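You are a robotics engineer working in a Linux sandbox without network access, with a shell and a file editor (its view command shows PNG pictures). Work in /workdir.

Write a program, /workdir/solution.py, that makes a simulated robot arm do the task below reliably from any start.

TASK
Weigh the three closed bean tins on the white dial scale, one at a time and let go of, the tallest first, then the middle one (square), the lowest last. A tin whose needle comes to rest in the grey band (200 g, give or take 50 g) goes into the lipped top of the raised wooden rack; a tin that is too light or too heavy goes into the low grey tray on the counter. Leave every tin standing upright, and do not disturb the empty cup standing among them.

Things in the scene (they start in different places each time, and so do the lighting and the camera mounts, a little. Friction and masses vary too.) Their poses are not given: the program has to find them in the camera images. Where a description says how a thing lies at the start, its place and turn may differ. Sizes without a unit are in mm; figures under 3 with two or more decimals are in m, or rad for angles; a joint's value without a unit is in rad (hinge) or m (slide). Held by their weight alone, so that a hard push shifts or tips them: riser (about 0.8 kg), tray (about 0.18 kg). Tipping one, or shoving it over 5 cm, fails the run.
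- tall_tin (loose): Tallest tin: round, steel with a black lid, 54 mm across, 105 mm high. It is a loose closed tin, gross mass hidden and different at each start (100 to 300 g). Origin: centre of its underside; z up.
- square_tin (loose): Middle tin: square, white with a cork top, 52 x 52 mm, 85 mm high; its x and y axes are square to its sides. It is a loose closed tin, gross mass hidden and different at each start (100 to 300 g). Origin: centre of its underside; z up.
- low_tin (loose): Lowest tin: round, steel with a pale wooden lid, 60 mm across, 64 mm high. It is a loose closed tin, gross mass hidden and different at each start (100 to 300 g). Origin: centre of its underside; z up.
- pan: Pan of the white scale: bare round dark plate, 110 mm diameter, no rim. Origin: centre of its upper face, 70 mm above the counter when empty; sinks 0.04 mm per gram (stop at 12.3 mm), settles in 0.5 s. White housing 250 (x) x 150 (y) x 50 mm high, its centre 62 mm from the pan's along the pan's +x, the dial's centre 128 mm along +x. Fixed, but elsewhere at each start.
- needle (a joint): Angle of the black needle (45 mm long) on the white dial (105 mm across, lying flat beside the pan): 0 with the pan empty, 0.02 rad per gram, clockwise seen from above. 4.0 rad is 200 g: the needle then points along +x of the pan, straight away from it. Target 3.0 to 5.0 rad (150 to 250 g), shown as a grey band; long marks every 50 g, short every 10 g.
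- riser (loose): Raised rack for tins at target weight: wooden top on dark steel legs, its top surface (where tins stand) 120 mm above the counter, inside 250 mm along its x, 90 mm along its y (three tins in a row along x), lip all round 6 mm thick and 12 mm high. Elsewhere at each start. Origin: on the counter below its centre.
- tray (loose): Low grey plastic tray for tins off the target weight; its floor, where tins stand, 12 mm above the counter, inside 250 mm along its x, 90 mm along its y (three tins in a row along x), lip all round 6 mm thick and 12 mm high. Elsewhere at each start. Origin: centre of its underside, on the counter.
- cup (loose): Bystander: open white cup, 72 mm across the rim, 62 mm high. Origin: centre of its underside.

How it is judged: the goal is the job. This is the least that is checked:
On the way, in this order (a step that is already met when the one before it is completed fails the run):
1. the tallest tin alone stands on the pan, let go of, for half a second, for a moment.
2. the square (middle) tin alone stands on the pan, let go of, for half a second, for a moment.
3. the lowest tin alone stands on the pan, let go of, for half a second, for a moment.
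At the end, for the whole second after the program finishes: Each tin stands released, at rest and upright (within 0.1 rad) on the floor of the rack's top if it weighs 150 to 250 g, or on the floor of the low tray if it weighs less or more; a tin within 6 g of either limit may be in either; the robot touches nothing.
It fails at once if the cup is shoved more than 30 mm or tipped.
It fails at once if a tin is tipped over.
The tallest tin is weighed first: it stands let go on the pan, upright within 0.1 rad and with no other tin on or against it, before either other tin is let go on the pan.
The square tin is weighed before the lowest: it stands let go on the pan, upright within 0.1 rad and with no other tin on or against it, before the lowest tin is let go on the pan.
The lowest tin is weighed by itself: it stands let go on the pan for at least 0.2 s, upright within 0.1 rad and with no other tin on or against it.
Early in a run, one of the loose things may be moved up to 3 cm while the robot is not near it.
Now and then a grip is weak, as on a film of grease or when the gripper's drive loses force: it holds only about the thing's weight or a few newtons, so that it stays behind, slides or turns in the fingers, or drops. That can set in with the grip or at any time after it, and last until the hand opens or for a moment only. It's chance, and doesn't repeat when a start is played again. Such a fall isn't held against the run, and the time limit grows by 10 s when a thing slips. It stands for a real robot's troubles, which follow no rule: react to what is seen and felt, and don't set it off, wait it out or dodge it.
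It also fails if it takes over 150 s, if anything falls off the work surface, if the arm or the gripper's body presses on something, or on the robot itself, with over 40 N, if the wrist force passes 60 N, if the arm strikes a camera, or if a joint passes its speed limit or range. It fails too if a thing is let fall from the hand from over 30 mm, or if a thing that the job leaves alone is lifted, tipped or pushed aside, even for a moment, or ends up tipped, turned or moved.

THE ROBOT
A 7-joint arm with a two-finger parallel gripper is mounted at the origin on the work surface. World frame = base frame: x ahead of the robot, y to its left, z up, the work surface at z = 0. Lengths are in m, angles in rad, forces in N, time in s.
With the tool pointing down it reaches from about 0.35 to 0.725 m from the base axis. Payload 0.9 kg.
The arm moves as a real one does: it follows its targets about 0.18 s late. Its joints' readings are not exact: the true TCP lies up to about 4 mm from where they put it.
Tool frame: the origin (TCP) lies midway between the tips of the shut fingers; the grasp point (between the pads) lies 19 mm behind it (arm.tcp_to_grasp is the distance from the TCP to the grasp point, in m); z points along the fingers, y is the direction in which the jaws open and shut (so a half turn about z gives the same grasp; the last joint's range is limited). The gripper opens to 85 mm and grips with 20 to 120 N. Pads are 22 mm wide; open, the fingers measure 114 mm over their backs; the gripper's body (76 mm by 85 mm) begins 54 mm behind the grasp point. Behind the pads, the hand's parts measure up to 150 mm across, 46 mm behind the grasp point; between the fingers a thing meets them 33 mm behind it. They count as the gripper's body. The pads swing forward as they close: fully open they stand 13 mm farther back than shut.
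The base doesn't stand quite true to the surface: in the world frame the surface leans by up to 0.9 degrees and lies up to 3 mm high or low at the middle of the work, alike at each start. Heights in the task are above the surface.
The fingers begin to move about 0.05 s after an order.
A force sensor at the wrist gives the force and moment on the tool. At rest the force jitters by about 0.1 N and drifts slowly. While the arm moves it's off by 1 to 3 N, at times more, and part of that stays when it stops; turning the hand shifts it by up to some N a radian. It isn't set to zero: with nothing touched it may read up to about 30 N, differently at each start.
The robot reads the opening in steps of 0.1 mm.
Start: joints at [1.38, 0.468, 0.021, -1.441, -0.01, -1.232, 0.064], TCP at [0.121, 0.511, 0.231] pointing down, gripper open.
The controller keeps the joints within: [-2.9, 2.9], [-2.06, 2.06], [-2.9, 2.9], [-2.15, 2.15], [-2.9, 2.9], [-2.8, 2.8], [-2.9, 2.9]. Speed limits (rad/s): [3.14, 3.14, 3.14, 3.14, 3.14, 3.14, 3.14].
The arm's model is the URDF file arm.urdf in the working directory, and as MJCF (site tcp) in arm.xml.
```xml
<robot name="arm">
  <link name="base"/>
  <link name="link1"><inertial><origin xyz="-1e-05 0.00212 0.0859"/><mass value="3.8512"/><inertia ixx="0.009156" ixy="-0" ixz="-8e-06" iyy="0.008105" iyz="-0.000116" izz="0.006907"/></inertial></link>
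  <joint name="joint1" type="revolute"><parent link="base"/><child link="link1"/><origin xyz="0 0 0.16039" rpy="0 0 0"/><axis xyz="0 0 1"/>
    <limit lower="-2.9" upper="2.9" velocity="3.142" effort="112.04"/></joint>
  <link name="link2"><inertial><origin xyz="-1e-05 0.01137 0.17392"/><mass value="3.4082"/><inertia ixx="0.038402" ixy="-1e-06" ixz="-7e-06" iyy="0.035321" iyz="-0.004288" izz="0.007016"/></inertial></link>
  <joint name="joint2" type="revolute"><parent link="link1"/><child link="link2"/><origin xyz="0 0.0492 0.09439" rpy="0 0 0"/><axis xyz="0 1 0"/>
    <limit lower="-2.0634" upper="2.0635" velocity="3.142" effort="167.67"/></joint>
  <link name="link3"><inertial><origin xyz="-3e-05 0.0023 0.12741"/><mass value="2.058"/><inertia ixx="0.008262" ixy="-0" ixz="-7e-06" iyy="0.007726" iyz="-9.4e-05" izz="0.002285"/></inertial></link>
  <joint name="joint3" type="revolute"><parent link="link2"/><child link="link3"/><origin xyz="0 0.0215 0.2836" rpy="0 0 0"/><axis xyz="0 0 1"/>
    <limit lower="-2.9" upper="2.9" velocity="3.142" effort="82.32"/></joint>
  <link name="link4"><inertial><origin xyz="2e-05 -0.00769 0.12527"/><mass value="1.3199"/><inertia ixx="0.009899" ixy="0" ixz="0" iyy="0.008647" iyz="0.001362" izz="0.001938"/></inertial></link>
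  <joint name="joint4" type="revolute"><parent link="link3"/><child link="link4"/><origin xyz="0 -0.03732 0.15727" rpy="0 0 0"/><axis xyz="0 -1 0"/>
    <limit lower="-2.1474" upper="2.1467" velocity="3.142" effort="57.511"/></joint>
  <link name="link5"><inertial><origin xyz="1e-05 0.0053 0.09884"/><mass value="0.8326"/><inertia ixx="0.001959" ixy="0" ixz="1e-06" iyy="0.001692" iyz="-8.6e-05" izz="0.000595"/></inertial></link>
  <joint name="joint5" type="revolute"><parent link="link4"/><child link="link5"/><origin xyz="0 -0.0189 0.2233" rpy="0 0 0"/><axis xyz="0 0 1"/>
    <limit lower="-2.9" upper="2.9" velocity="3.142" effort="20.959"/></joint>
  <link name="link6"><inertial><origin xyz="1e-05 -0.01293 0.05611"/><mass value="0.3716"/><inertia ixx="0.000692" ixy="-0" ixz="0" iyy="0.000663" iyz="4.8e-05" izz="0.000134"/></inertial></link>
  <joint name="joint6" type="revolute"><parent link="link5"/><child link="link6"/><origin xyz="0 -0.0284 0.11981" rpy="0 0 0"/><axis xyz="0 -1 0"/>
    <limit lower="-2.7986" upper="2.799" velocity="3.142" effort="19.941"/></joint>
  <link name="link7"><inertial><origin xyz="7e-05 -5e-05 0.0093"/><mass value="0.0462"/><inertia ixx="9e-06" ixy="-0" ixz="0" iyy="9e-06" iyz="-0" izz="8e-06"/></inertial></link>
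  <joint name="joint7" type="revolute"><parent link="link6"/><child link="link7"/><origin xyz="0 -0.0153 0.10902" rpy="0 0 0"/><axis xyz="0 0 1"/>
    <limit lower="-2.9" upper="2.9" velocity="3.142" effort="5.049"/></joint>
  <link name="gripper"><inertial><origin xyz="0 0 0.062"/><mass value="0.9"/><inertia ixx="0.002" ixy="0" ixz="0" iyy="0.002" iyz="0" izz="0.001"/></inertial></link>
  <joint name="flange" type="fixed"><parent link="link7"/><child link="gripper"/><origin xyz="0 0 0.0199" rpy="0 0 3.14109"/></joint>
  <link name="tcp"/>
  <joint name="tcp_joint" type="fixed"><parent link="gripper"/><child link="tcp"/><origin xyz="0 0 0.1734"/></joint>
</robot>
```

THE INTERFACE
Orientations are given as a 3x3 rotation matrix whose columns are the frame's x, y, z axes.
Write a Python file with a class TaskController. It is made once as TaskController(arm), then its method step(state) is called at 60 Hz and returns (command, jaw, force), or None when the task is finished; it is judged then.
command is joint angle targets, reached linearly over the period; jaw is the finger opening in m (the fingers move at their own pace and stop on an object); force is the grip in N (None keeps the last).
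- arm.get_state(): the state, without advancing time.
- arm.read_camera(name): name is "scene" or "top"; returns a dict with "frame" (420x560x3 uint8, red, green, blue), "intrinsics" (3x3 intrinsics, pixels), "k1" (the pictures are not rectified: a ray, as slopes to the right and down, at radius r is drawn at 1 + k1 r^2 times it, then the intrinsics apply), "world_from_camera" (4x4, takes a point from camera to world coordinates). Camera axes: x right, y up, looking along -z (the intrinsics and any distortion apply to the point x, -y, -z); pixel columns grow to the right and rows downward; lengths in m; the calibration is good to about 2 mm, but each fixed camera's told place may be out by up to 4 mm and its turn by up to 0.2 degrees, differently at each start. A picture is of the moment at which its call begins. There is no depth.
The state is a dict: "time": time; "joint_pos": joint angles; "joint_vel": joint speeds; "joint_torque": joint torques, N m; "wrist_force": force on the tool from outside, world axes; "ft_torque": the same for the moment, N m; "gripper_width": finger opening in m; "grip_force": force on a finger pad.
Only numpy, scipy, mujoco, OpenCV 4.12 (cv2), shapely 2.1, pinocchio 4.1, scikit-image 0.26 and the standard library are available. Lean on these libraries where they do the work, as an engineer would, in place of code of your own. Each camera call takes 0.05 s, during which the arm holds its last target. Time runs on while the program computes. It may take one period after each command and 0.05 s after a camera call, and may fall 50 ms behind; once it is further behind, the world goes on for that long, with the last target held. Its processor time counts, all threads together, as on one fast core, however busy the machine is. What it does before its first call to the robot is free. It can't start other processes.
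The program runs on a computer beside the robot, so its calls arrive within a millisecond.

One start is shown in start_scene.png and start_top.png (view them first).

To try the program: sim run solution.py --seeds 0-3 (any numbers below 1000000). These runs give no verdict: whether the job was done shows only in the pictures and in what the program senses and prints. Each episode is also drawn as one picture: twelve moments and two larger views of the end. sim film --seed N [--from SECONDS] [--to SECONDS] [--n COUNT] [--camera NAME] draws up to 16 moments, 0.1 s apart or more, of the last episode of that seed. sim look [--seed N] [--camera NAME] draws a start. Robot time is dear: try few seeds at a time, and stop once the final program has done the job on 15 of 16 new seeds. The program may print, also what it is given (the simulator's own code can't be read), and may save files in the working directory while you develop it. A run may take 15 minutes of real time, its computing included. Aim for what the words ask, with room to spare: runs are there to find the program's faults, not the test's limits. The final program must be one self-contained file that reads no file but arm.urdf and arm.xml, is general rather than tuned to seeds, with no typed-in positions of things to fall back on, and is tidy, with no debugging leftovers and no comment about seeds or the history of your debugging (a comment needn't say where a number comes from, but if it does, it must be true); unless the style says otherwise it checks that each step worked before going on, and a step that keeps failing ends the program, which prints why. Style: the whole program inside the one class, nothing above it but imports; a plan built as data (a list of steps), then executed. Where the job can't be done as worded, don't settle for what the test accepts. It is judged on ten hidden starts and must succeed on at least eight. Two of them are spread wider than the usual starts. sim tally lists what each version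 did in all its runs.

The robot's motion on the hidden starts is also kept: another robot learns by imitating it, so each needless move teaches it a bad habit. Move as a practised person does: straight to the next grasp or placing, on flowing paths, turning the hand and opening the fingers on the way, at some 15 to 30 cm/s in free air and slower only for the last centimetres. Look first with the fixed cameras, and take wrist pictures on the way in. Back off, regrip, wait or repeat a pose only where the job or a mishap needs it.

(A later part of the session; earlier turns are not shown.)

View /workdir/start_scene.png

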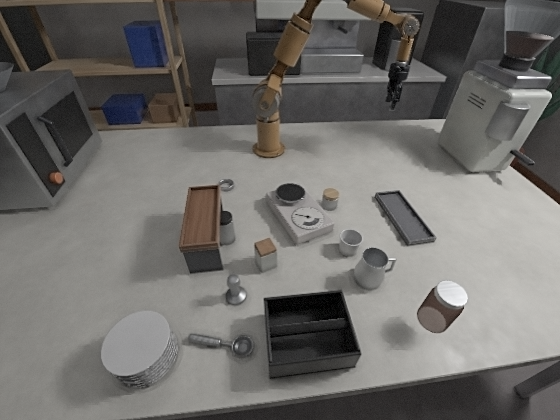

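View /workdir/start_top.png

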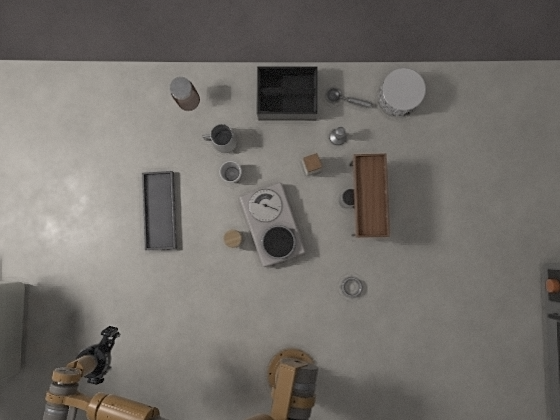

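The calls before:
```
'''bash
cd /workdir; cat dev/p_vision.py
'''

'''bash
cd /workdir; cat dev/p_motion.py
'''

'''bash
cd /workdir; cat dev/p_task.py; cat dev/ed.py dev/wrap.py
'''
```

```text
    # ------------------------------------------------------------------ seeing

    def look(self, name):
        """Takes a picture and prepares its brightness and wood-colour gradients."""
        shot = self.arm.read_camera(name)
        red, green, blue = cv2.split(shot["frame"].astype(np.float32))
        grey = (red + green + blue) / 3
        level = cv2.blur(grey, (7, 7)) + 8
        tint = np.median(red[::8, ::8] / (blue[::8, ::8] + 1))
        slopes = {}
        for channel, image in (("light", grey), ("warmth", red - tint * blue)):
            image = cv2.GaussianBlur(image, (3, 3), 0.6)
            slopes[channel] = cv2.merge([cv2.Sobel(image, -1, 1 - k, k, scale=1 / 8) / level for k in (0, 1)])
        view = SimpleNamespace(name=name, grey=grey, slopes=slopes, told=shot["world_from_camera"],
                               lens=shot["intrinsics"], k1=shot["k1"], robot=self.robot_corners(self.state["joint_pos"]))
        self.mount(view, self.mount_errors[name])
        return view

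    def look_with_both(self):
        return [self.look("top"), self.look("scene")]

    @staticmethod
    def mount(view, error):
        view.place = view.told[:3, 3] + error[:3]
        view.axes = cv2.Rodrigues(error[3:])[0] @ view.told[:3, :3] * (1, -1, -1)

    def project(self, view, points):
        rays = points - view.place
        rays[..., 2] += self.counter_height(points)
        rays = rays @ view.axes
        slope = rays[..., :2] / rays[..., 2:]
        slope *= 1 + view.k1 * (slope[..., :1] ** 2 + slope[..., 1:] ** 2)
        return slope * (view.lens[0, 0], view.lens[1, 1]) + view.lens[:2, 2]

    @staticmethod
    def sample(image, pixels):
        return cv2.remap(image, pixels.astype(np.float32), None, cv2.INTER_LINEAR)

    def in_sight(self, view, height, without=()):
        """Mask of the pixels at which nothing known stands in front of a point at this height."""
        mask = np.ones(view.grey.shape, np.float32)
        for shape in view.robot + [self.corners(s) for s in self.solids(without) if s[7] > height + 0.004]:
            if shape[:, 2].max() > height:
                pixels = self.project(view, np.maximum(shape, (-9, -9, height)))
                hull = cv2.convexHull(np.round(pixels).astype(np.int32))
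                cv2.fillConvexPoly(mask, hull, 0)
        return cv2.erode(mask, np.ones((3, 3), np.uint8))

    def silhouette(self, thing, pose, view):
        """Points and normals of a convex shape's silhouette, cast on the level of its middle."""
        level, camera = thing.base + thing.edges[0, 2], view.place
        flat = self.turned(thing.shape[:, :2], pose[2]) + pose[:2] - camera[:2]
        flat = camera[:2] + flat * (camera[2] - level) / (camera[2] - thing.base - thing.shape[:, 2:])
        ring = shapely.orient_polygons(shapely.MultiPoint(flat).convex_hull).exterior
        marks = (np.arange(32) + 0.5) / 32
        before, after = (shapely.get_coordinates(ring.interpolate(marks + step, normalized=True)) for step in (-0.004, 0.004))
        outward = (after - before)[:, ::-1] * (1, -1) / np.linalg.norm(after - before, axis=1, keepdims=True)
        return np.c_[(before + after) / 2, [level] * len(marks)], outward * (thing.sign or 1)

    def outline(self, thing, pose, view):
        """Points of a thing's outline as this camera sees it, and their normals."""
        if thing.shape is not None:
            return self.silhouette(thing, pose, view)
        flat = self.turned(thing.edges[:, :2], pose[2])
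        normals = self.turned(thing.edges[:, 4:], pose[2])
        outward = normals * np.sign(np.sum(normals * flat, 1, keepdims=True))
        facing = np.sum(outward * (view.place[:2] - flat - pose[:2]), 1) > 0
        return np.c_[flat + pose[:2], np.where(facing, thing.edges[:, 3], thing.edges[:, 2]) + thing.base], normals

    def drawn(self, thing, pose, view):
        """The outline's pixels, its normals in the picture, and pixels per metre along x and y."""
        points, normals = self.outline(thing, pose, view)
        pixels, ahead, aside = self.project(view, points + np.array([[[0, 0, 0]], [[1e-3, 0, 0]], [[0, 1e-3, 0]]]))
        scale = np.stack([ahead - pixels, aside - pixels]) * 1e3
        tangents = normals[:, :1] * scale[1] - normals[:, 1:] * scale[0]
        across = tangents[:, ::-1] * (-1, 1)
        return pixels, across / np.linalg.norm(across, axis=1, keepdims=True), scale

    def search(self, thing, views, masks, guess, reach, turn):
        """Best pose on a grid about a guess, its score (0 to 1), and the share of the outline in sight."""
        steps = np.arange(-round(reach / 0.003), round(reach / 0.003) + 1) * 0.003
        shifts = np.stack(np.meshgrid(steps, steps), -1).reshape(-1, 2).astype(np.float32)
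        pitch = 0.004 / np.abs(thing.edges[:, :2]).max()
        count = round(min(turn, thing.period / 2) / pitch)
        best = (guess, -np.inf, 0.0)
        for yaw in guess[2] + np.arange(-count, count + 1) * pitch:
            votes = seen = 0
            for view, mask in zip(views, masks):
                pixels, across, scale = self.drawn(thing, np.r_[guess[:2], yaw], view)
                spots = (shifts @ scale.reshape(2, -1).astype(np.float32)).reshape(len(shifts), -1, 2)
                spots += pixels.astype(np.float32)
                slope, visible = self.sample(view.slopes[thing.channel], spots), self.sample(mask, spots)
                across = across.astype(np.float32)
                rise = slope[..., 0] * across[:, 0] + slope[..., 1] * across[:, 1]
                if thing.shape is not None and not thing.sign:
                    rise = np.abs(rise)
                steepness = np.hypot(slope[..., 0], slope[..., 1]) + 1e-6
                votes = votes + np.mean(visible * rise * (rise / steepness) ** 2 / (steepness + 0.05), 1)
                seen = seen + visible.mean(1)
            scores = votes / (seen + 0.15)
            k = scores.argmax()
            if scores[k] > best[1]:
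                best = (np.r_[guess[:2] + shifts[k], yaw], scores[k], seen[k])
        return best

    def edge_matches(self, thing, pose, view, mask):
        """Where, across the outline, the picture's edges lie, and how far each is to be trusted."""
        pixels, across, _ = self.drawn(thing, pose, view)
        offsets = np.linspace(-1.75, 1.75, 15)
        slope = self.sample(view.slopes[thing.channel], pixels[:, None] + offsets[:, None] * across[:, None])
        rise = np.einsum("nkc,nc->nk", slope, across)
        peak = np.maximum(rise.max(1), 0)
        weight = np.maximum(rise - 0.6 * peak[:, None], 0) + 1e-9
        found = pixels + across * (weight @ offsets / weight.sum(1))[:, None]
        return thing, view, found, across * (self.sample(mask, pixels[None])[0] * peak / (peak + 0.05))[:, None]

    def misfit(self, match, pose):
        thing, view, found, across = match
        return np.sum((self.project(view, self.outline(thing, pose, view)[0]) - found) * across, 1)

    def refine(self, thing, views, masks, pose):
        matches = [self.edge_matches(thing, pose, view, mask) for view, mask in zip(views, masks)]
        unit = np.array([1e-3, 1e-3, 1e-2 * bool(thing.period)])
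        fit = least_squares(lambda d: np.concatenate([self.misfit(m, pose + d * unit) for m in matches] + [0.05 * d]),
                            np.zeros(3), loss="soft_l1", f_scale=0.3, diff_step=1e-3, max_nfev=4)
        return pose + fit.x * unit

    def plan_view(self, view, height):
        """Pixels of a grid laid over the work area at a height, and the grid's points."""
        (x0, x1, y0, y1), cell = self.WORK_AREA, self.CELL
        grid = np.stack(np.meshgrid(np.arange(x0, x1, cell), np.arange(y0, y1, cell), [height]), -1)[:, :, 0]
        return self.project(view, grid), grid

    def proposals(self, thing, view, mask, count):
        """The poses anywhere in the work area at which the outline best fits the overhead picture."""
        cell = self.CELL
        pixels, grid = self.plan_view(view, thing.edges[0, 2] + thing.base)
        slope = self.sample(view.slopes[thing.channel], pixels)
        slope *= (self.sample(mask, pixels) / (np.linalg.norm(slope, axis=2) + 0.05))[..., None]
        slope = cv2.GaussianBlur(slope @ np.float32(view.axes[:2, :2].T), (3, 3), 0.6)
        size = np.abs(thing.edges[:, :2]).max()
        pad = int(1.2 * size / cell) + 4
        padded = np.pad(slope.transpose(2, 0, 1), ((0, 0), (pad, pad), (pad, pad)))
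        rows, cols = grid.shape[:2]
        yaws = np.arange(0, thing.period + 1e-6, 0.008 / size)
        scores = np.zeros((len(yaws), rows, cols), np.float32)
        for score, yaw in zip(scores, yaws):
            spots = np.round(self.turned(thing.edges[::2, :2], yaw) / cell).astype(int) + pad
            for (i, j), normal in zip(spots, self.turned(thing.edges[::2, 4:], yaw)):
                for k in (0, 1):
                    cv2.scaleAdd(padded[k, j:j + rows, i:i + cols], normal[k], score, score)
        peaks = peak_local_max(scores.max(0), min_distance=5, num_peaks=count)
        return [np.r_[grid[j, i, :2], yaws[scores[:, j, i].argmax()]] for j, i in peaks]

    def masks(self, thing, views):
        return [self.in_sight(view, thing.edges[0, 2] + thing.base, [thing.name]) for view in views]

    def candidates(self, thing, views):
        """The likely places of a thing, each with its score and its pose in each view."""
        masks = self.masks(thing, views)
        larger = SimpleNamespace(**{**vars(thing), "edges": thing.edges * (1.2, 1.2, 1, 1, 1, 1)})
        found = []
        for guess in self.proposals(thing, views[0], masks[0], 10 if thing.name in self.TINS else 4):
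            above, score, seen = self.search(thing, views[:1], masks[:1], guess, 0.006, 0.1)
            aslant, second, also_seen = self.search(thing, views[1:], masks[1:], above, 0.015, 0.0)
            too_large = max(0.0, self.search(larger, views[:1], masks[:1], above, 0.006, 0.0)[1] - score)
            score = np.average([score, second], weights=(seen + 0.15, also_seen + 0.15)) - 2 * too_large
            found.append(SimpleNamespace(score=score, poses=[above, aslant]))
        return found

    def find_things(self, views):
        """Finds everything without any guess; returns each thing's pose in each view."""
        def vacant(pose):
            return np.all(self.distance(np.r_[pose[:2], 0.04], self.solids()) > 0.012)

        def apart(choice):
            return all(np.linalg.norm(a.poses[0][:2] - b.poses[0][:2]) > 0.04 for a, b in combinations(choice, 2))

        sightings = {}
        for thing in self.things.values():
            thing.pose = None
        for group in (("rack",), ("scale",), ("tray",), self.TINS, ("cup",)):
            options = [[found for found in self.candidates(self.things[name], views)
                        if found.score > 0.18 and vacant(found.poses[0])] for name in group]
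            best = max(filter(apart, product(*options)), key=lambda choice: sum(found.score for found in choice), default=())
            if not best and group != ("cup",):  # a cup that is not recognised is avoided as clutter
                raise self.Mishap(f"cannot make out all of: {', '.join(group)}")
            for name, found in zip(group, best):
                sightings[name] = found.poses
                self.things[name].pose, self.things[name].score = found.poses[0], found.score
        return sightings

    def align_cameras(self, views, sightings):
        """Fits the small errors of both camera mounts and all poses together."""
        things = [self.things[name] for name in sightings]
        matches = []
        for k, thing in enumerate(things):
            for view, mask, pose in zip(views, self.masks(thing, views), sightings[thing.name]):
                pose = self.refine(thing, [view], [mask], pose)
                matches.append((k, self.edge_matches(thing, pose, view, mask)))
        spread = np.array([0.002] * 3 + [0.0015] * 3)
        starts = np.array([thing.pose for thing in things])
        units = np.array([(0.02, 0.02, 0.2 * bool(thing.period)) for thing in things])

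        def residuals(x):
            for view, error in zip(views, x[:12].reshape(2, 6) * spread):
                self.mount_errors[view.name] = error
                self.mount(view, error)
            for thing, pose in zip(things, starts + x[12:].reshape(-1, 3) * units):
                thing.pose = pose
            return np.concatenate([self.misfit(match, things[k].pose) for k, match in matches] + [x])

        residuals(least_squares(residuals, np.zeros(12 + starts.size), max_nfev=3).x)

    def best_camera(self, thing, joints):
        """The largest share of the thing's outline that a camera has in sight with the arm so placed, and its name."""
        robot, shares = self.robot_corners(joints), []
        for first in self.first_views:
            view = SimpleNamespace(**{**vars(first), "robot": robot})
            visible = self.sample(self.masks(thing, [view])[0], self.drawn(thing, thing.pose, view)[0][None])
            shares.append((visible.mean(), view.name))
        return max(shares)

    def track(self, things, views):
        """Updates the poses of those things that are seen to have been moved, and returns them."""
        moved = []
        for thing in things:
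            masks = self.masks(thing, views)
            unmoved = self.search(thing, views, masks, thing.pose, 0.003, 0.0)[1]
            if unmoved < 0.85 * thing.score:
                pose, score, seen = self.search(thing, views, masks, thing.pose, 0.036, 0.07)
                if seen > 0.35 and score > max(0.6 * thing.score, unmoved + 0.08):
                    pose = self.refine(thing, views, masks, pose)
                    for tin in self.tins:
                        if tin.base == getattr(thing, "floor", None):
                            tin.pose = tin.pose + np.r_[pose[:2] - thing.pose[:2], 0]
                    thing.pose = pose
                    moved.append(thing)
        return moved

    def see_in_place(self, tin, views, reach, share):
        """The tin's pose if it is seen standing within reach of where it should be, else None.

        One clear view is enough, as a lid may not stand out from the pan or the rack in the other.
        """
        masks = self.masks(tin, views)
        pose = self.search(tin, views, masks, tin.pose, reach, 0.35)[0]
        singly = [self.search(tin, [view], [mask], pose, 0.003, 0.0) for view, mask in zip(views, masks)]
        if not tin.lying and any(seen > 0.3 and score > share * tin.score for _, score, seen in singly):
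            return self.refine(tin, views, masks, pose)
        return None

    def floor_under(self, spot, below):
        """The height, up to a limit, at which a tin would rest at this spot."""
        solids = self.solids(self.TINS)
        under = self.distance(np.c_[[spot] * len(solids), solids[:, 7]], solids).diagonal() <= 0
        top = solids[under & (solids[:, 7] < below), 7].max(initial=0)
        return top - 0.008 * (top == self.scale.floor)

    def find_again(self, tin, views):
        """Looks for a dropped tin, standing or lying, among the edges that are new since the first pictures."""
        for view, first in zip(views, self.first_views):
            change = sum(np.linalg.norm(view.slopes[channel] - first.slopes[channel], axis=2) for channel in view.slopes)
            new = cv2.dilate((cv2.blur(change, (3, 3)) > 0.05).astype(np.float32), np.ones((3, 3)))
            view.slopes = {channel: slope * new[..., None] for channel, slope in view.slopes.items()}
        others = np.array([other.pose[:2] for other in self.tins if other is not tin])
        found = []
        for base in self.RESTING_HEIGHTS:
            standing = SimpleNamespace(**{**vars(tin), "base": base})
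            lid, body = self.lying_parts(standing)
            for model in (standing, lid):
                masks = self.masks(model, views)
                for guess in self.proposals(model, views[0], masks[0], 4):
                    floor = self.floor_under(guess[:2], base + 0.02)
                    borne = -0.013 < base - floor < (0.013 if floor and model is lid else 0.005)
                    if not borne or np.linalg.norm(others - guess[:2], axis=1).min() < 0.035 or np.hypot(*guess[:2]) > 0.83:
                        continue
                    pose, score, _ = self.search(model, views, masks, guess, 0.009, 0.35)
                    if model is lid:
                        ends = [self.search(body, views, masks, pose + (0, 0, turn), 0.003, 0.15) for turn in (0, np.pi)]
                        pose, fit, _ = max(ends, key=lambda end: end[1] * end[2])
                        pose[:2] -= self.turned(np.array([self.HOLD_DEPTH - lid.shape[0, 0], 0]), pose[2])
                        score = (score + fit * tin.score / 0.55) / 2
                    else:
                        pose = self.refine(model, views, masks, pose)
                    found.append((score, pose, base, model is lid))
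        score, pose, base, lying = max(found, key=lambda entry: entry[0], default=(0, None, 0, False))
        if score > 0.55 * tin.score:
            tin.pose, tin.base = pose, base
            self.set_lying(tin, lying)
        return score > 0.55 * tin.score

    def find_clutter(self, view):
        """Map of the distance to whatever else shows fine detail or strong edges on the counter."""
        shade = np.log(cv2.GaussianBlur(view.grey, (3, 3), 0.6) + 8)
        window = np.ones((7, 7), np.uint8)
        detail = cv2.morphologyEx(shade, cv2.MORPH_CLOSE, window) - cv2.morphologyEx(shade, cv2.MORPH_OPEN, window)
        detail = np.maximum(detail / 0.22, cv2.morphologyEx(shade, cv2.MORPH_GRADIENT, window[:3, :3]) / 0.42)
        detail *= cv2.erode(self.in_sight(view, 0.0), window)
        busy = self.sample(detail, self.plan_view(view, 0.06)[0]) > 1
        busy = binary_fill_holes(cv2.morphologyEx(busy.astype(np.uint8), cv2.MORPH_CLOSE, window[:5, :5]))
        for blob in regionprops(label(busy)):
            if blob.area < 12 or blob.axis_minor_length < 4.5:  # a speck, or the edge of a shadow
                busy[tuple(blob.coords.T)] = False
        return cv2.distanceTransform((~busy).astype(np.uint8), cv2.DIST_L2, 5) * self.CELL - 0.006

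    @staticmethod
    def fine_detail(image):
        image = image.astype(np.float32)
        return cv2.GaussianBlur(image, (0, 0), 1.2) - cv2.GaussianBlur(image, (0, 0), 4.0)

    def draw_dial(self):
        """Patterns, a millimetre to the pixel, of the dial's grey band and of the needle at each weight."""
        x, y = np.meshgrid(np.arange(-50, 51), np.arange(-50, 51))
        radius = np.hypot(x, y)
        inside = np.minimum(8.5 - np.abs(radius - 31), (1 - np.abs(np.arctan2(y, x))) * radius)
        needles = []
        for grams in self.DIAL_RANGE:
            along, across = np.moveaxis(self.turned(np.stack([x, y], -1), 0.02 * grams - 4.0), -1, 0)
            needle = np.clip(np.minimum(2 - np.abs(across), 28 - np.abs(along - 16.5)), 0, 1)
            needles.append(self.fine_detail(needle) * (radius > 7) * (radius < 46))
        return SimpleNamespace(band=self.fine_detail(np.clip(inside + 0.5, 0, 1)) * (radius < 46),
                               needles=np.reshape(needles, (len(needles), -1)))

    def read_needle(self, view):
        """The weight in grams that one picture shows, and how clearly it does (0 to 1)."""
        pose, dial = self.scale.pose, self.dial
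        flat = np.stack(np.meshgrid(np.arange(-55, 56), np.arange(-55, 56)), -1) * 1e-3 + (0.128, 0)
        heights = np.full((111, 111), self.NEEDLE_HEIGHT)
        pixels = self.project(view, np.dstack([self.turned(flat, pose[2]) + pose[:2], heights]))
        visible = cv2.erode(self.sample(self.in_sight(view, self.NEEDLE_HEIGHT), pixels), np.ones((3, 3)))
        ink = self.fine_detail(-np.log(self.sample(view.grey, pixels) + 8)) * visible
        i, j = cv2.minMaxLoc(cv2.matchTemplate(ink, dial.band, cv2.TM_CCORR))[3]
        patch, band = ink[j:j + 101, i:i + 101], dial.band * visible[j:j + 101, i:i + 101]
        patch -= band * np.sum(patch * band) / (np.sum(band ** 2) + 1e-6)
        strength = dial.needles @ ink[5:-5, 5:-5].ravel() / np.sum(dial.needles[0] ** 2)
        best = strength.argmax()
        return self.DIAL_RANGE[best], strength[best] - np.roll(strength, -best)[20:-20].max()

    def read_scale(self, views):
        """The weight that the clearest picture, and any that agrees with it, shows; None if none is clear."""
        grams, clarity = np.array([self.read_needle(view) for view in views]).T
        clarity[np.abs(grams - grams[clarity.argmax()]) > 6] = 0
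        return np.average(grams, weights=clarity ** 2) if clarity.sum() > 0.15 else None

    def distance(self, points, solids):
        """Signed distance from every point to every solid."""
        local = np.abs(self.turned(points[..., None, :2] - solids[:, :2], -solids[:, 2])) - solids[:, 3:5]
        flat = np.hypot(*np.moveaxis(np.maximum(local, 0), -1, 0)) + np.minimum(local.max(-1), 0) - solids[:, 5]
        upright = np.maximum(solids[:, 6] - points[..., 2:], points[..., 2:] - solids[:, 7])
        return np.hypot(np.maximum(flat, 0), np.maximum(upright, 0)) + np.minimum(np.maximum(flat, upright), 0)
```

```text
    # ------------------------------------------------------------------ the arm and the hand

    def describe_hand(self, opening):
        """Spheres (x, y, z, radius) that fill the hand and the wrist, about the grasp point."""
        shut = (self.OPEN - opening) / 2 * 1e3
        quarter = [(4, 38, 6, 8), (4, 50 - shut, shut / 2 - 2, 8), (4, 50 - shut, -12, 8), (4, 51 - shut, -23, 9),
                   (4, 56 - shut, -33, 11), (4, 60 - shut / 2, -46, 15), (5, 30, -48, 15),
                   (28, 11, -64, 10), (28, 32, -64, 10), (18, 22, -84, 21)]
        spheres = [(a * x, b * y, z, r) for x, y, z, r in quarter for a in (-1, 1) for b in (-1, 1)]
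        spheres += [(0, -55, -70, 18), (0, 55, -70, 18)]
        spheres += [(0, 0, -z, r) for z, r in ((112, 45), (145, 45), (185, 48), (230, 52), (285, 62))]
        return np.array(spheres) * 1e-3

    def frames(self, poses):
        """Grasp points and tool axes of hand poses. A leaning hand stands back, clear of the lid."""
        yaw, lean = poses[..., 3], poses[..., 4]
        c, s, upright, leaning = np.cos(yaw), np.sin(yaw), np.cos(lean), np.sin(lean)
        axes = np.stack([c * upright, s * upright, leaning, s, -c, 0 * c, c * leaning, s * leaning, -upright], -1)
        axes = axes.reshape(*yaw.shape, 3, 3).swapaxes(-1, -2)
        setback = 0.007 * np.minimum(np.abs(lean) / 0.8, 1)
        return poses[..., :3] - axes[..., 2] * setback[..., None], axes

    def forward(self, joints):
        self.data.qpos[:] = joints
        mujoco.mj_kinematics(self.model, self.data)
        axes = self.data.site_xmat[0].reshape(3, 3)
        return self.data.site_xpos[0].copy(), axes.copy()

    def joint_path(self, poses):
        """Joint angles along hand poses, starting from the present target; None if the arm cannot keep to them."""
        points, axes = self.frames(poses)
        points[:, 2] += self.counter_height(points)
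        tips = points + axes[..., 2] * self.arm.tcp_to_grasp
        jacobian, damping = np.zeros((6, 7)), 1e-5 * np.eye(6)
        joints, path = self.joints.copy(), [self.joints]
        for tip, wanted, pace in zip(tips[1:], axes[1:], np.linalg.norm(np.diff(poses, axis=0) * self.METRIC, axis=1)):
            for pull in (4 * pace, 0.0):
                point, actual = self.forward(joints)
                mujoco.mj_comPos(self.model, self.data)
                mujoco.mj_jacSite(self.model, self.data, jacobian[:3], jacobian[3:], 0)
                twist = wanted @ actual.T
                error = np.array([*(tip - point), *((twist - twist.T)[(2, 0, 1), (1, 2, 0)] / 2)])
                posture = -pull * np.array([0, 0, joints[2], 0, 0, 0, 8 * (joints[6] - np.clip(joints[6], -2.2, 2.2))])
                joints = joints + posture + jacobian.T @ np.linalg.solve(jacobian @ jacobian.T + damping,
                                                                         error - jacobian @ posture)
            elbow_up = self.data.body("link4").xpos[2] > 0.34 and joints[3] < -0.2
            in_range = np.all(np.abs(joints) < self.model.jnt_range[:, 1] - 0.02)
            if np.linalg.norm(error[:3]) > 0.003 or not elbow_up or not in_range:
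                return None
            path.append(joints)
        return np.array(path)

    def robot_corners(self, joints):
        """Convex shapes that cover the arm and the hand."""
        tip, axes = self.forward(joints)
        cube = np.array([(x, y, z) for x in (-1, 1) for y in (-1, 1) for z in (-1, 1)])
        links = self.data.xpos
        shapes = [np.vstack([links[a] + cube * size, links[b] + cube * size])
                  for a, b, size in ((1, 2, 0.07), (2, 4, 0.065), (4, 4, 0.085), (4, 6, 0.052), (6, 6, 0.07), (6, 7, 0.042))]
        finger = self.state["gripper_width"] / 2 + 0.007
        for centre, half in (((0, 0, -0.13), (0.038, 0.043, 0.058)), ((0, 0, -0.075), (0.02, finger + 0.025, 0.025)),
                             ((0, finger, -0.03), (0.012, 0.008, 0.027)), ((0, -finger, -0.03), (0.012, 0.008, 0.027))):
            shapes.append(tip + (cube * half + centre) @ axes.T)
        return shapes

    # ------------------------------------------------------------------ choosing poses and paths

    def room(self, centres, radii, without):
        """The least gap between each set of spheres and everything on the counter."""
        solids = self.solids(without)
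        low, high = centres.reshape(-1, 3).min(0)[:2], centres.reshape(-1, 3).max(0)[:2]
        apart = np.linalg.norm(solids[:, :2] - np.clip(solids[:, :2], low, high), axis=1)
        solids = solids[apart < np.hypot(solids[:, 3], solids[:, 4]) + solids[:, 5] + 0.07]
        cells = (centres[..., :2] - self.WORK_AREA[::2]) / self.CELL
        beside = map_coordinates(self.clutter, [cells[..., 1], cells[..., 0]], order=1, mode="nearest")
        gaps = np.hypot(np.maximum(beside, 0), np.maximum(centres[..., 2] - self.CLUTTER_HEIGHT, 0))
        gaps = np.minimum(gaps, self.distance(centres.astype(np.float32), solids.astype(np.float32)).min(-1, initial=1))
        return (np.minimum(gaps, centres[..., 2]) - radii).min(-1)

    def hand_room(self, poses, without=()):
        points, axes = self.frames(poses)
        centres = points[..., None, :] + self.hand_spheres[:, :3] @ axes.swapaxes(-1, -2)
        return self.room(centres, self.hand_spheres[:, 3], without)

    def tin_room(self, tin, poses, upright):
        """The gap around a held tin, which hangs straight when the hand's lean is the upright one."""
        half = tin.width / 2
        ring = self.RING[::2] * (half - 0.006)
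        if tin.period:
            ring = ring / np.abs(self.RING[::2]).max(1, keepdims=True)
        rims = [(x, y, depth, 0.006) for x, y in ring for depth in (0.006, tin.height - 0.006)]
        spheres = np.array(rims + [(0, 0, depth, half) for depth in np.linspace(half, tin.height - half, 3)])
        pitched = poses.copy()
        pitched[..., 4] -= upright
        offsets = (spheres[:, :3] - (0, 0, self.HOLD_DEPTH)) @ self.frames(pitched)[1].swapaxes(-1, -2)
        return self.room(poses[..., None, :3] + offsets, spheres[:, 3], [tin.name])

    @staticmethod
    def upright_lean(tin, pose):
        """The lean at which a tin taken in this hand pose hangs lid up."""
        return pose[4] + tin.lying * np.copysign(np.pi / 2, np.cos(pose[3] - tin.pose[2]))

    def backed_off(self, poses, distance=0.05):
        poses = poses.copy()
        poses[..., :3] -= self.frames(poses)[1][..., 2] * distance
        return poses

    def drawn_out(self, tin, poses):
        """Hand poses with the tin drawn, toward the side the hand leans to, clear of the rack's top."""
        rack = self.things["rack"]
        away = np.zeros_like(poses)
        away[:, :2] = -np.sign(poses[:, 4:]) * np.c_[np.cos(poses[:, 3]), np.sin(poses[:, 3])]
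        tries = poses + np.arange(0, 0.08, 0.005)[:, None, None] * away
        beyond = np.abs(self.turned(tries[..., :2] - rack.pose[:2], -rack.pose[2])) - rack.solids[0, 3:5]
        free = np.linalg.norm(np.maximum(beyond, 0), axis=-1) > tin.width / 2 + 0.018
        free |= (poses[:, 2] > rack.floor) | tin.lying
        return tries[free.argmax(0), np.arange(len(poses))]

    def strain(self, tin, poses):
        """How crowded and how near the ends of the arm's reach it is to take or leave a tin in each pose."""
        out = self.drawn_out(tin, poses)
        empty = np.stack([poses, self.backed_off(poses, 0.025), self.backed_off(poses), out + 0.04 * self.UP])
        laden = np.stack([out + rise * self.UP for rise in (0.03, 0.06, 0.09)])
        upright = self.upright_lean(tin, poses.T)
        gaps = (self.hand_room(empty, [tin.name]).min(0), self.tin_room(tin, laden, upright).min(0))
        points, axes = self.frames(np.stack([poses, self.backed_off(poses) + 0.02 * self.UP, laden[1]]))
        wrists = points - 0.284 * axes[..., 2]
        span = np.linalg.norm(wrists - (0, 0, 0.255), axis=-1)
        faults = [(0.016 - gaps[0]) / 0.006, (0.014 - gaps[1]) / 0.008,
                  (span.max(0) - 0.755) / 0.01, (0.405 - span.min(0)) / 0.01,
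                  (np.abs(wrists[..., 1]).max(0) - self.WORK_AREA[3] + 0.08) / 0.04]
        return np.sum(np.maximum(faults, 0) ** 2, 0)

    def choose(self, tin, spots, leans, yaw=None, turns=24):
        """The easiest hand poses, best first, for a tin standing at one of the spots (x, y, base, cost).

        leans holds (lean, cost) pairs; the hand's yaw is the given one plus a multiple of 1 / turns turns.
        """
        ranked = []
        for lean, lean_cost in sorted(leans, key=lambda pair: pair[1]):
            for x, y, base, spot_cost in sorted(spots, key=lambda spot: spot[3]):
                if ranked and min(cost for cost, _ in ranked) < lean_cost + spot_cost:
                    break
                bearing = np.arctan2(y, x)
                yaws = self.wrapped(yaw - bearing + np.arange(turns) * 2 * np.pi / turns, 2 * np.pi)
                yaws = yaws[np.abs(yaws) < 2.7]
                if not len(yaws):
                    continue
                poses = np.array([(x, y, base + tin.hold, bearing + a, lean) for a in yaws])
                costs = self.strain(tin, poses) + 0.1 * np.abs(poses[:, 3] - self.hand[3]) + 0.06 * yaws ** 2
                ranked += zip(costs + lean_cost + spot_cost, poses)
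        ranked.sort(key=lambda pair: pair[0])
        return ranked[:12]

    def rounded(self, corners, radii):
        """Closely spaced hand poses along a polyline whose corners are rounded off."""
        lengths = np.linalg.norm(np.diff(corners, axis=0) * self.METRIC, axis=1) + 1e-9
        share = 1 / np.maximum(radii[:-1] + radii[1:], lengths)
        t = np.linspace(0, 1, 20)[:, None]
        curve = [corners[:1]]
        for k in range(1, len(corners) - 1):
            before = (corners[k - 1] - corners[k]) * radii[k] * share[k - 1]
            after = (corners[k + 1] - corners[k]) * radii[k] * share[k]
            curve.append(corners[k] + (1 - t) ** 2 * before + t ** 2 * after)
        curve = np.vstack(curve + [corners[-1:]])
        along = self.along(curve)
        marks = (1 - np.cos(np.linspace(0, np.pi, int(along[-1] / 0.008) + 12))) / 2 * along[-1]
        return self.between(marks, along, curve)

    def along(self, poses):
        return np.r_[0, np.cumsum(np.linalg.norm(np.diff(poses, axis=0) * self.METRIC, axis=1))]

    @staticmethod
    def between(marks, along, rows):
        return np.stack([np.interp(marks, along, column) for column in rows.T], -1)

    def route(self, lead_out, lead_in, tin=None):
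        """The lowest clear arch from the end of one straight piece to the start of the other."""
        def room(poses):
            if tin is None:
                return self.hand_room(poses)
            return np.minimum(self.hand_room(poses, [tin.name]), self.tin_room(tin, poses, lead_in[0][4]))

        ends = np.array([lead_out[-1], lead_in[0]])
        tightest = room(ends[:, None] + np.arange(0, 0.12, 0.02)[:, None] * self.UP).min(1)
        head, tail = self.along(np.array(lead_out))[-1], self.along(np.array(lead_in))[-1]
        gap = np.linalg.norm(ends[0, :2] - ends[1, :2])
        rises = min(0.03, gap / 2) * np.array([len(lead_out) > 1, len(lead_in) > 1])
        for level in np.arange((ends[:, 2] + rises).min(), 0.42, 0.02):
            tops = ends.copy()
            tops[:, 2] = np.maximum(ends[:, 2] + rises, level)
            middle = tops.mean(0)
            if gap > 0.2:  # bow outward where a straight line would pass too near the base
                middle[:2] *= max(1, (0.41 + 0.25 * np.abs(np.sin(middle[4]))) / np.linalg.norm(middle[:2]))
            for sweep in (0.14, 0.06):
                corners = np.array([*lead_out, tops[0], middle, tops[1], *lead_in])
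                radii = np.array([0] + [0.004] * (len(lead_out) - 1) + [sweep] * 3 + [0.004] * (len(lead_in) - 1) + [0])
                poses = self.rounded(corners, radii)
                along = self.along(poses)
                free = poses[(along >= head) & (along <= along[-1] - tail)][::2]
                apart = np.linalg.norm(free[:, None, :2] - ends[:, :2], axis=2)
                if not len(free) or np.all(room(free) > np.minimum(0.025, (tightest - 0.003 + 0.2 * apart).min(1))):
                    joints = self.joint_path(poses)
                    return None if joints is None else (poses, joints)
        return None

    def timed(self, poses, joints, end_speed, slow_ends):
        """Times at which to pass the poses: brisk in free air, slow over the last centimetres."""
        along = self.along(poses)
        steps = np.diff(along)
        heading = np.gradient(poses * self.METRIC, along, axis=0)
        bend = np.linalg.norm(np.gradient(heading, along, axis=0), axis=1)
        limit = np.min([np.full(len(along), self.SPEED), np.sqrt(1.2 / (bend + 1e-6)),
                        self.JOINT_SPEED / (np.abs(np.gradient(joints, along, axis=0)).max(1) + 1e-6),
                        np.where(along < slow_ends[0], 0.06, np.inf),
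                        end_speed + 4 * np.maximum(along[-1] - along - slow_ends[1], 0)], 0)
        limit[[0, -1]] = 0
        for k, step in enumerate(steps):
            limit[k + 1] = min(limit[k + 1], np.sqrt(limit[k] ** 2 + 2 * self.ACCELERATION * step))
        for k in reversed(range(len(steps))):
            limit[k] = min(limit[k], np.sqrt(limit[k + 1] ** 2 + 2 * self.ACCELERATION * steps[k]))
        return np.r_[0, np.cumsum(2 * steps / (limit[:-1] + limit[1:]))]
```

```text
    # ------------------------------------------------------------------ moving

    def command(self):
        return self.joints, self.jaw, self.force

    def pause(self, seconds, until=None):
        """Holds still; returns whether the awaited condition came true in time."""
        end = self.state["time"] + seconds
        while self.state["time"] < end:
            yield self.command()
            if until and until():
                return True
        return False

    def bumped(self, upward=14.0):
        """Whether the wrist force has jumped. Comparing with a moment ago takes out the sensor's offset and drift."""
        forces = np.array(self.forces)
        jump = forces[-1] - np.median(forces[:16], axis=0)
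        return jump[2] > upward or np.hypot(*jump[:2]) > 10

    def stop_here(self):
        """Takes the arm's measured place as its target, so that it presses no further."""
        self.joints = np.array(self.state["joint_pos"])
        tip, axes = self.forward(self.joints)
        yaw, bearing = np.arctan2(axes[0, 1], -axes[1, 1]), np.arctan2(tip[1], tip[0])
        self.hand = np.array([0, 0, 0, bearing + self.wrapped(yaw - bearing, 2 * np.pi), self.hand[4]])
        self.hand[:3] = tip - axes[:, 2] * self.arm.tcp_to_grasp - self.frames(self.hand)[0]
        self.hand[2] -= self.counter_height(self.hand)

    def plan_glance(self, target, path, times, along):
        """The last good moment on a path to check the target, the camera to do it, and the things to check."""
        nearby = [thing for thing in self.loose_things() if thing is target or (
            target.name in self.TINS and self.distance(np.r_[target.pose[:2], target.height], self.placed(thing)).min() < 0.1)]
        for distance in (0.09, 0.14, 0.2, 0.28):
            if distance < along[-1] - 0.03:
                moment = np.interp(along[-1] - distance, along, times)
                share, camera = self.best_camera(target, self.between(moment - self.LAG, times, path[1]))
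                if share > 0.4:
                    return moment, camera, nearby
        return np.inf, None, []

    def follow(self, path, end_speed=0.1, slow_ends=(0.0, 0.0), watch=None, target=None):
        """Runs along a path; returns None at its end, or the news that cut it short.

        watch(distance left) may give such news. The target is looked at once more on the way in.
        """
        times, along = self.timed(*path, end_speed, slow_ends), self.along(path[0])
        speeds = np.gradient(along, times)
        glance, camera, nearby = self.plan_glance(target, path, times, along) if target else (np.inf, None, [])
        self.forces.extend([self.forces[-1]] * self.forces.maxlen)
        clock, rate, left, news = 0.0, 1.0, along[-1], None
        while clock < times[-1] and rate > 0:
            wary_speed = 0.025 + 4 * max(left - 0.045, 0) if self.wary else np.inf
            clock += min(rate, wary_speed / np.interp(clock, times, speeds)) * self.PERIOD
            left = along[-1] - np.interp(clock, times, along)
            looking = clock >= glance
            lead = 0.025 * looking  # the arm holds its target while the picture is taken
            self.hand, self.joints = (self.between(clock + lead, times, rows) for rows in path)
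            yield self.command()
            if watch and news != "lost":
                news = watch(left) or news
            if news in ("touch", "weak"):
                self.stop_here()
                break
            if looking:
                clock, glance = clock + 0.05, np.inf
                if self.track(nearby, [self.look(camera)]):
                    news = news or "moved"
            rate -= 0.08 * bool(news)
        return news

    def move_through(self, *goals, **options):
        """A short move through hand poses, in space that is known to be free."""
        poses = self.rounded(np.array([self.hand, *goals]), np.array([0] + [0.04] * (len(goals) - 1) + [0]))
        if self.along(poses)[-1] < 0.001:
            return None
        joints = self.joint_path(poses)
        if joints is None:
            raise self.Mishap("the hand cannot get there")
        return (yield from self.follow((poses, joints), **options))

    def find_path(self, ranked, lead_out, lead_in, tin=None):
        """A path to the best of the ranked hand poses that can be got to."""
        for cost, goal in ranked:
            path = cost < 25 and self.route(lead_out, lead_in(goal), tin)
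            if path:
                return path
        raise self.Mishap("there is no clear way for the hand")

    def clear_view(self):
        """The hand's moves, each further out of the cameras' way, for when something cannot be seen."""
        def back_off():
            yield from self.move_through(self.backed_off(self.hand, 0.07 * bool(self.around)))
            self.around = None

        def swing(bearing):
            goal = np.array([0.42 * np.cos(bearing), 0.42 * np.sin(bearing), 0.28, bearing, 0])
            yield from self.follow(self.find_path([(0, goal)], [self.hand], lambda pose: [pose]))

        bearing = np.arctan2(self.hand[1], self.hand[0])
        side = np.copysign(0.8, bearing)
        return [back_off(), swing(bearing - side), swing(-1.6 * side)]

    # ------------------------------------------------------------------ handling a tin

    def loose_things(self):
        return [thing for thing in self.things.values()
                if thing is not self.scale and thing.pose is not None and thing.base == 0]

    def refresh(self, without=None):
        """Looks with both cameras for loose things that have been moved."""
        views = self.look_with_both()
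        self.track([thing for thing in self.loose_things() if thing is not without], views)
        return views

    def spots(self, tin, place):
        """Where the tin may stand (x, y, base, cost). Shelves fill from the far end, so nothing is reached over."""
        if place is self.scale:
            return [(*place.pose[:2], place.floor - 0.004, 0)]
        outward = self.turned(np.array([1.0, 0]), place.pose[2])
        outward *= np.sign(outward @ place.pose[:2])
        others = [other.pose[:2] for other in self.tins if other is not tin and other.base == place.floor]
        spots = [place.pose[:2] + outward * offset for offset in (-0.081, -0.005, 0.071)]
        free = [spot for spot in spots if all(np.linalg.norm(spot - other) > 0.06 for other in others)]
        to_follow = len(self.tins) - 1 - self.TINS.index(tin.name)
        return [(*spot, place.floor, 1.2 * abs(k - to_follow)) for k, spot in enumerate(free)]

    def stands_on(self, tin, place):
        tolerance = 0.025 if place is self.scale else 0.012
        return not tin.lying and any(np.linalg.norm(tin.pose[:2] - spot[:2]) < tolerance
                                     and abs(tin.base - spot[2]) < 0.01 for spot in self.spots(tin, place))

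    def placings(self, tin, place, leans):
        standing = SimpleNamespace(**vars(tin))
        self.set_lying(standing, False)
        turns = 4 if tin.period and place is not self.scale else 24
        return self.choose(standing, self.spots(tin, place), leans, place.pose[2], turns)

    def grasps(self, tin, leans):
        spot = [(*tin.pose[:2], tin.base, 0)]
        if not tin.lying:
            return self.choose(tin, spot, leans, tin.pose[2], 4 if tin.period else 24)
        ranked = []  # a fallen tin is taken from its lid's side, so that a quarter turn of the hand stands it up
        for lean in self.LEANS[self.LEANS >= 0]:
            for sign, yaw in ((1, tin.pose[2] + np.pi), (-1, tin.pose[2])):
                for cost, pose in self.choose(tin, spot, [(sign * lean, abs(lean - np.pi / 4))], yaw, 1):
                    setting_down = self.placings(tin, self.scale, [(self.upright_lean(tin, pose), 0)])
                    ranked.append((cost + setting_down[0][0], pose))
        return sorted(ranked, key=lambda pair: pair[0])

    def roomiest_grasps(self, tin, leans):
        """The jaw opening and the ranked hand poses: fully open, unless it is too tight around the tin for that."""
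        wide = self.grasps(tin, leans)
        if wide and wide[0][0] > 2:
            opening = tin.width + 0.02
            self.hand_spheres = self.describe_hand(opening)
            narrow = self.grasps(tin, leans)
            self.hand_spheres = self.describe_hand(self.OPEN)
            if narrow[0][0] < wide[0][0] - 1:
                return opening, narrow
        return self.OPEN, wide

    def reach(self, tin, place):
        """Brings the open hand around the tin. At the pan the hand takes the lean that the shelf needs."""
        leans = [(lean, 0.15 * bool(lean) + abs(lean)) for lean in self.LEANS]
        seat = np.r_[tin.pose[:2], tin.base + tin.hold, self.hand[3:]]
        if self.stands_on(tin, self.scale):
            costs = self.strain(tin, np.array([np.r_[seat[:4], lean] for lean in self.LEANS]))
            costs += 0.5 * np.abs(self.LEANS) + 0.3 * (self.LEANS != self.hand[4])
            for _, pose in self.placings(tin, place, zip(self.LEANS, costs))[:1]:
                seat[4], leans = pose[4], [(pose[4], 0)]
        if self.around is not tin or tin.lying or np.linalg.norm(seat[:2] - self.hand[:2]) > 0.012:
            yield from self.approach(tin, leans)
        elif np.linalg.norm((seat - self.hand) * self.METRIC) > 0.006:
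            yield from self.move_through(seat)
        else:
            return
        yield from self.pause(0.06)

    def approach(self, tin, leans):
        for _ in range(self.TRIES):
            lead_out = [self.hand, self.backed_off(self.hand)] if self.around else [self.hand]
            self.jaw, ranked = self.roomiest_grasps(tin, leans)
            path = self.find_path(ranked, lead_out, lambda goal: [self.backed_off(goal), goal])
            news = yield from self.follow(path, 0.06, watch=lambda _: self.bumped() and "touch",
                                          target=None if tin.lying else tin)
            self.around = None if news == "moved" else tin
            if not news:
                return
            if news == "touch":
                raise self.Mishap("the hand met something on its way to the tin")
        raise self.Mishap("things keep moving")

    def grip(self, tin):
        self.jaw = 0.0
        yield self.command()
        if tin.base == 0:
            self.refresh(without=tin)
        yield from self.pause(0.7, lambda: self.state["grip_force"] > 0.6 * self.GRIP)
        yield from self.pause(0.05)
        self.held = SimpleNamespace(width=self.state["gripper_width"], force=self.state["grip_force"], hand=self.hand,
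                                    sag=self.hand[2] - tin.base - tin.hold,
                                    leans=[(self.upright_lean(tin, self.hand), 0)])
        self.wary = tin.lying
        self.in_fingers = abs(self.held.width - tin.width) < (0.008 if tin.lying else 0.005)
        if not self.in_fingers or self.held.force < 0.6 * self.GRIP:
            raise self.Mishap("the fingers have no firm hold of the tin")

    def feel(self, left):
        """Watches the held tin. One that has shifted in the fingers may hang lower, so it is lowered warily."""
        width, force, held = self.state["gripper_width"], self.state["grip_force"], self.held
        if width < held.width - 0.008:
            self.jaw, held.lost_over = self.OPEN, self.forward(self.state["joint_pos"])[0][:2]
            return "lost"
        if self.bumped(5.0) if left < (0.05 if self.wary else 0.02) else self.bumped():
            return "touch"
        self.wary |= abs(force - held.force) > 3 or abs(width - held.width) > 0.0005
        if force < 0.75 * held.force:
            if np.linalg.norm(self.hand[:3] - held.hand[:3]) < 0.04:
                return "weak"
            self.force = self.FULL_GRIP
        elif force > 2 * self.GRIP:
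            self.force = self.GRIP
        return None

    def check_hold(self, tin, news):
        """Ends a carry on news of a failed grip; a tin that has barely been lifted is first lowered again."""
        if news == "weak":
            yield from self.move_through(self.held.hand, end_speed=0.03, watch=lambda _: self.bumped(8.0) and "touch")
            yield from self.pause(0.15)
            self.aloft = False
            raise self.Mishap("the grip gave way as the tin was lifted")
        self.in_fingers = False
        if news == "lost":
            self.around, self.aloft, spot = None, False, self.held.lost_over
            if np.linalg.norm(spot - tin.pose[:2]) > 0.05:
                tin.pose, tin.base = np.r_[spot, self.hand[3]], self.floor_under(spot, self.hand[2] - tin.hold + 0.04)
                self.set_lying(tin, False)
            raise self.Mishap("the tin slipped out of the fingers")

    def lift_off(self, tin):
        """The start of a carry: straight up, or first slid out along the counter from under the rack."""
        out = self.drawn_out(tin, self.hand[None])[0]
        if np.all(out == self.hand):
            return [self.hand, self.hand + 0.03 * self.UP], 0.0
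        if self.things["rack"].solids[0, 6] - tin.height > 0.02:
            return [self.hand, self.hand + 0.008 * self.UP, out + 0.015 * self.UP, out + 0.03 * self.UP], 0.0
        slide = np.linalg.norm(out - self.hand)
        return [self.hand, out - 0.0015 * self.UP, out + 0.03 * self.UP], slide

    def carry(self, tin, place):
        """Lifts the tin, takes it to the place and lowers it until it is borne."""
        lead_out, slide = self.lift_off(tin)
        to_pan = place is self.scale
        for _ in range(self.TRIES):
            ranked = [(cost, goal + self.held.sag * self.UP) for cost, goal in self.placings(tin, place, self.held.leans)]
            path = self.find_path(ranked, lead_out, lambda goal: [goal + 0.03 * self.UP, goal - 0.004 * self.UP], tin)
            self.aloft = True
            news = yield from self.follow(path, 0.02, (slide, 0.008), self.feel, None if to_pan else place)
            if not news and to_pan:
                yield from self.pause(0.1)
                news = self.feel(0) or "touch"  # the pan gives way, so no touch is felt there
            elif not news:
                news = yield from self.move_through(self.hand - 0.012 * self.UP, end_speed=0.012, slow_ends=(0, 1),
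                                                    watch=self.feel)
            yield from self.check_hold(tin, news)
            short = self.hand[:3] - path[0][-1, :3]
            arrived = news != "moved" and np.linalg.norm(short[:2]) < 0.01 and short[2] < 0.045
            if news == "touch" and not (arrived and short[2] < 0.012):  # too early: has the place been moved?
                before = place.pose
                self.refresh(without=tin)
                arrived &= place.pose is before
            if arrived:
                tin.pose, tin.base, self.aloft = self.hand[[0, 1, 3]], place.floor, False
                self.set_lying(tin, False)
                if not news:
                    raise self.Mishap("the tin was not felt to touch down")
                return
            lead_out, slide = [self.hand] + [self.hand + 0.03 * self.UP] * (news == "touch"), 0.0
        raise self.Mishap("the tin cannot be brought to its place")

    def let_go(self, tin):
        self.jaw, self.force, self.wary = self.OPEN, self.GRIP, False
        if not (yield from self.pause(1.5, lambda: self.state["gripper_width"] > tin.width + 0.012)):
            raise self.Mishap("the fingers do not open")

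    def transfer(self, tin, place):
        """Moves the tin to a place, by way of the pan if the hand has to change its lean."""
        for _ in range(2):
            if self.stands_on(tin, place):
                return
            from_pan = self.stands_on(tin, self.scale)
            yield from self.reach(tin, place)
            yield from self.grip(tin)
            direct = (from_pan or place is self.scale
                      or any(cost < 3 for cost, _ in self.placings(tin, place, self.held.leans)))
            yield from self.carry(tin, place if direct else self.scale)
            yield from self.let_go(tin)

    def rested_weight(self):
        """The scale's reading once it has stopped changing; None if the needle cannot be seen."""
        grams = self.read_scale(self.refresh())
        for _ in range(8):
            if grams is None:
                break
            yield from self.pause(0.3)
            before, grams = grams, self.read_scale(self.look_with_both())
            if grams is not None and abs(grams - before) < 2.5:
                return grams
        return None

    def recover(self, tin, attempt):
        """After a mishap: opens the hand and, unless the tin is known to stand between the fingers, finds it again."""
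        if self.aloft:
            raise self.Mishap("the tin cannot be set down, and is not let fall")
        yield from self.let_go(tin)
        in_fingers, self.in_fingers = self.in_fingers, False
        if in_fingers:
            return
        for level, move in enumerate(self.clear_view()):
            yield from move
            if level == 0 and attempt > 2:
                continue
            yield from self.pause(0.25)
            views = self.refresh(without=tin)
            pose = self.see_in_place(tin, views, 0.036, 0.75)
            if pose is not None:
                tin.pose = pose
                return
            if level > 0 and self.find_again(tin, views):
                for _ in range(10):
                    before = tin.pose
                    yield from self.pause(0.2)
                    if self.find_again(tin, self.look_with_both()) and np.linalg.norm(tin.pose[:2] - before[:2]) < 0.005:
                        return
        raise self.Mishap("the tin is nowhere to be seen at rest")

    # ------------------------------------------------------------------ the plan and its steps

    def survey(self):
        yield self.command()
        views = self.look_with_both()
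        self.align_cameras(views, self.find_things(views))
        self.clutter = self.find_clutter(views[0])
        self.first_views = views

    def put_on_pan(self, tin):
        yield from self.transfer(tin, self.scale)

    def weigh(self, tin):
        """Reads the needle at rest. A steeply leaning hand straightens up while the needle settles."""
        yield from self.transfer(tin, self.scale)
        settled = self.state["time"] + 0.8
        if self.around is tin and abs(self.hand[4]) > 0.3:
            yield from self.move_through(np.r_[self.hand[:4], 0])
        yield from self.pause(settled - self.state["time"])
        grams = yield from self.rested_weight()
        for move in self.clear_view():
            if grams is None:
                yield from move
                yield from self.pause(0.25)
                grams = yield from self.rested_weight()
        if grams is None:
            raise self.Mishap("the needle cannot be read")
        if grams < 80:
            raise self.Mishap("the scale does not show the weight of a tin")
        tin.shelf = self.things["rack" if 150 <= grams <= 250 else "tray"]
        tin.base = self.scale.floor - 4e-5 * grams
        print(f"The {tin.name} tin weighs {grams:.0f} g: into the {tin.shelf.name}.")
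        yield self.command()

    def shelve(self, tin):
        yield from self.transfer(tin, tin.shelf)

    def confirm(self, tin):
        """With the hand drawn back, sees that the tin stands on its shelf."""
        yield from self.transfer(tin, tin.shelf)
        if self.around:
            yield from self.move_through(self.backed_off(self.hand, 0.07))
            yield from self.pause(0.2)
            self.around = None
        if self.see_in_place(tin, self.look_with_both(), 0.012, 0.5) is None:
            raise self.Mishap("the tin is not seen standing on its shelf")

    def make_plan(self):
        return ([(self.survey, None)]
                + [(action, tin) for tin in self.tins for action in (self.put_on_pan, self.weigh, self.shelve)]
                + [(self.confirm, tin) for tin in self.tins])

    def execute(self):
        """Carries out the plan. A step that fails is tried again; one that keeps failing ends the program."""
        self.stop_here()
        for action, tin in self.plan:
            title = action.__name__ + (f" ({tin.name} tin)" if tin else "")
            for attempt in range(self.TRIES):
                try:
                    if attempt and tin:
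                        yield from self.recover(tin, attempt)
                    yield from action(tin) if tin else action()
                    break
                except self.Mishap as mishap:
                    print(f"{self.state['time']:.1f} s, {title}: {mishap}.")
            else:
                print(f"Giving up: {title} failed {self.TRIES} times.")
                return
import os; os.chdir('/workdir/dev')
def edit(fn, *pairs):
    s=open(fn).read()
    for a,b in pairs:
        assert a in s,(fn,a); s=s.replace(a,b)
    open(fn,'w').write(s)
def cut(fn,a,b,new):
    s=open(fn).read(); i=s.index(a); j=s.index(b,i); open(fn,'w').write(s[:i]+new+s[j:])


import pickle as _pk, time as _tm, os as _os
_Base = TaskController
class TaskController(_Base):
    def __init__(self, arm):
        outer = self
        self.log, self.shots = [], []
        class A:
            tcp_to_grasp = arm.tcp_to_grasp
            def get_state(s): return arm.get_state()
            def read_camera(s, n):
                r = arm.read_camera(n); outer.shots.append((outer.state, getattr(outer, 'doing', ''), n, r)); return r
        super().__init__(A())
    def track(self, things, views):
        old = {t.name: t.pose for t in things}
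        moved = super().track(things, views)
        for t in moved: print('  MOVED', t.name, '%.1f' % self.state['time'], [v.name for v in views], np.round((t.pose - old[t.name]) * 1e3))
        return moved
    def read_needle(self, view):
        r = super().read_needle(view); self.rd = getattr(self, 'rd', []) + ['%s%d/%.2f' % (view.name[0], *r)]; return r
    def find_again(self, tin, views):
        r = super().find_again(tin, views)
        print('  find_again', r, tin.pose.round(3), tin.base, tin.lying); return r
    def step(self, state):
        t = _tm.process_time()
        try:
            out = super().step(state)
        except Exception:
            self.dump(); raise
        self.log.append((state, out, getattr(self, 'doing', ''), self.hand.copy(), _tm.process_time() - t))
        if out is None or (len(self.log) % 30 == 0 and _os.path.exists('/workdir/dev/DUMPOFTEN')): self.dump()
        return out
    def dump(self):
        if not hasattr(self, 'fn'):
            self.fn = '/workdir/logs/%d.pkl' % (_tm.time() * 1000 % 1e9); print('log', self.fn, *getattr(self, 'rd', []))
        _pk.dump(dict(log=self.log, shots=self.shots, errors=self.mount_errors,
                      scores={n: getattr(t, 'score', 0) for n, t in self.things.items()}, poses={n: (t.pose, t.base) for n, t in self.things.items()}), open(self.fn, 'wb'))

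def _tag(name):
    def f(self, *a, **k):
        self.doing = name
        return (yield from getattr(_Base, name)(self, *a, **k))
    f.__name__ = name
    setattr(TaskController, name, f)
for _n in ('survey', 'reach', 'grip', 'carry', 'let_go', 'weigh', 'confirm', 'recover'): _tag(_n)
```

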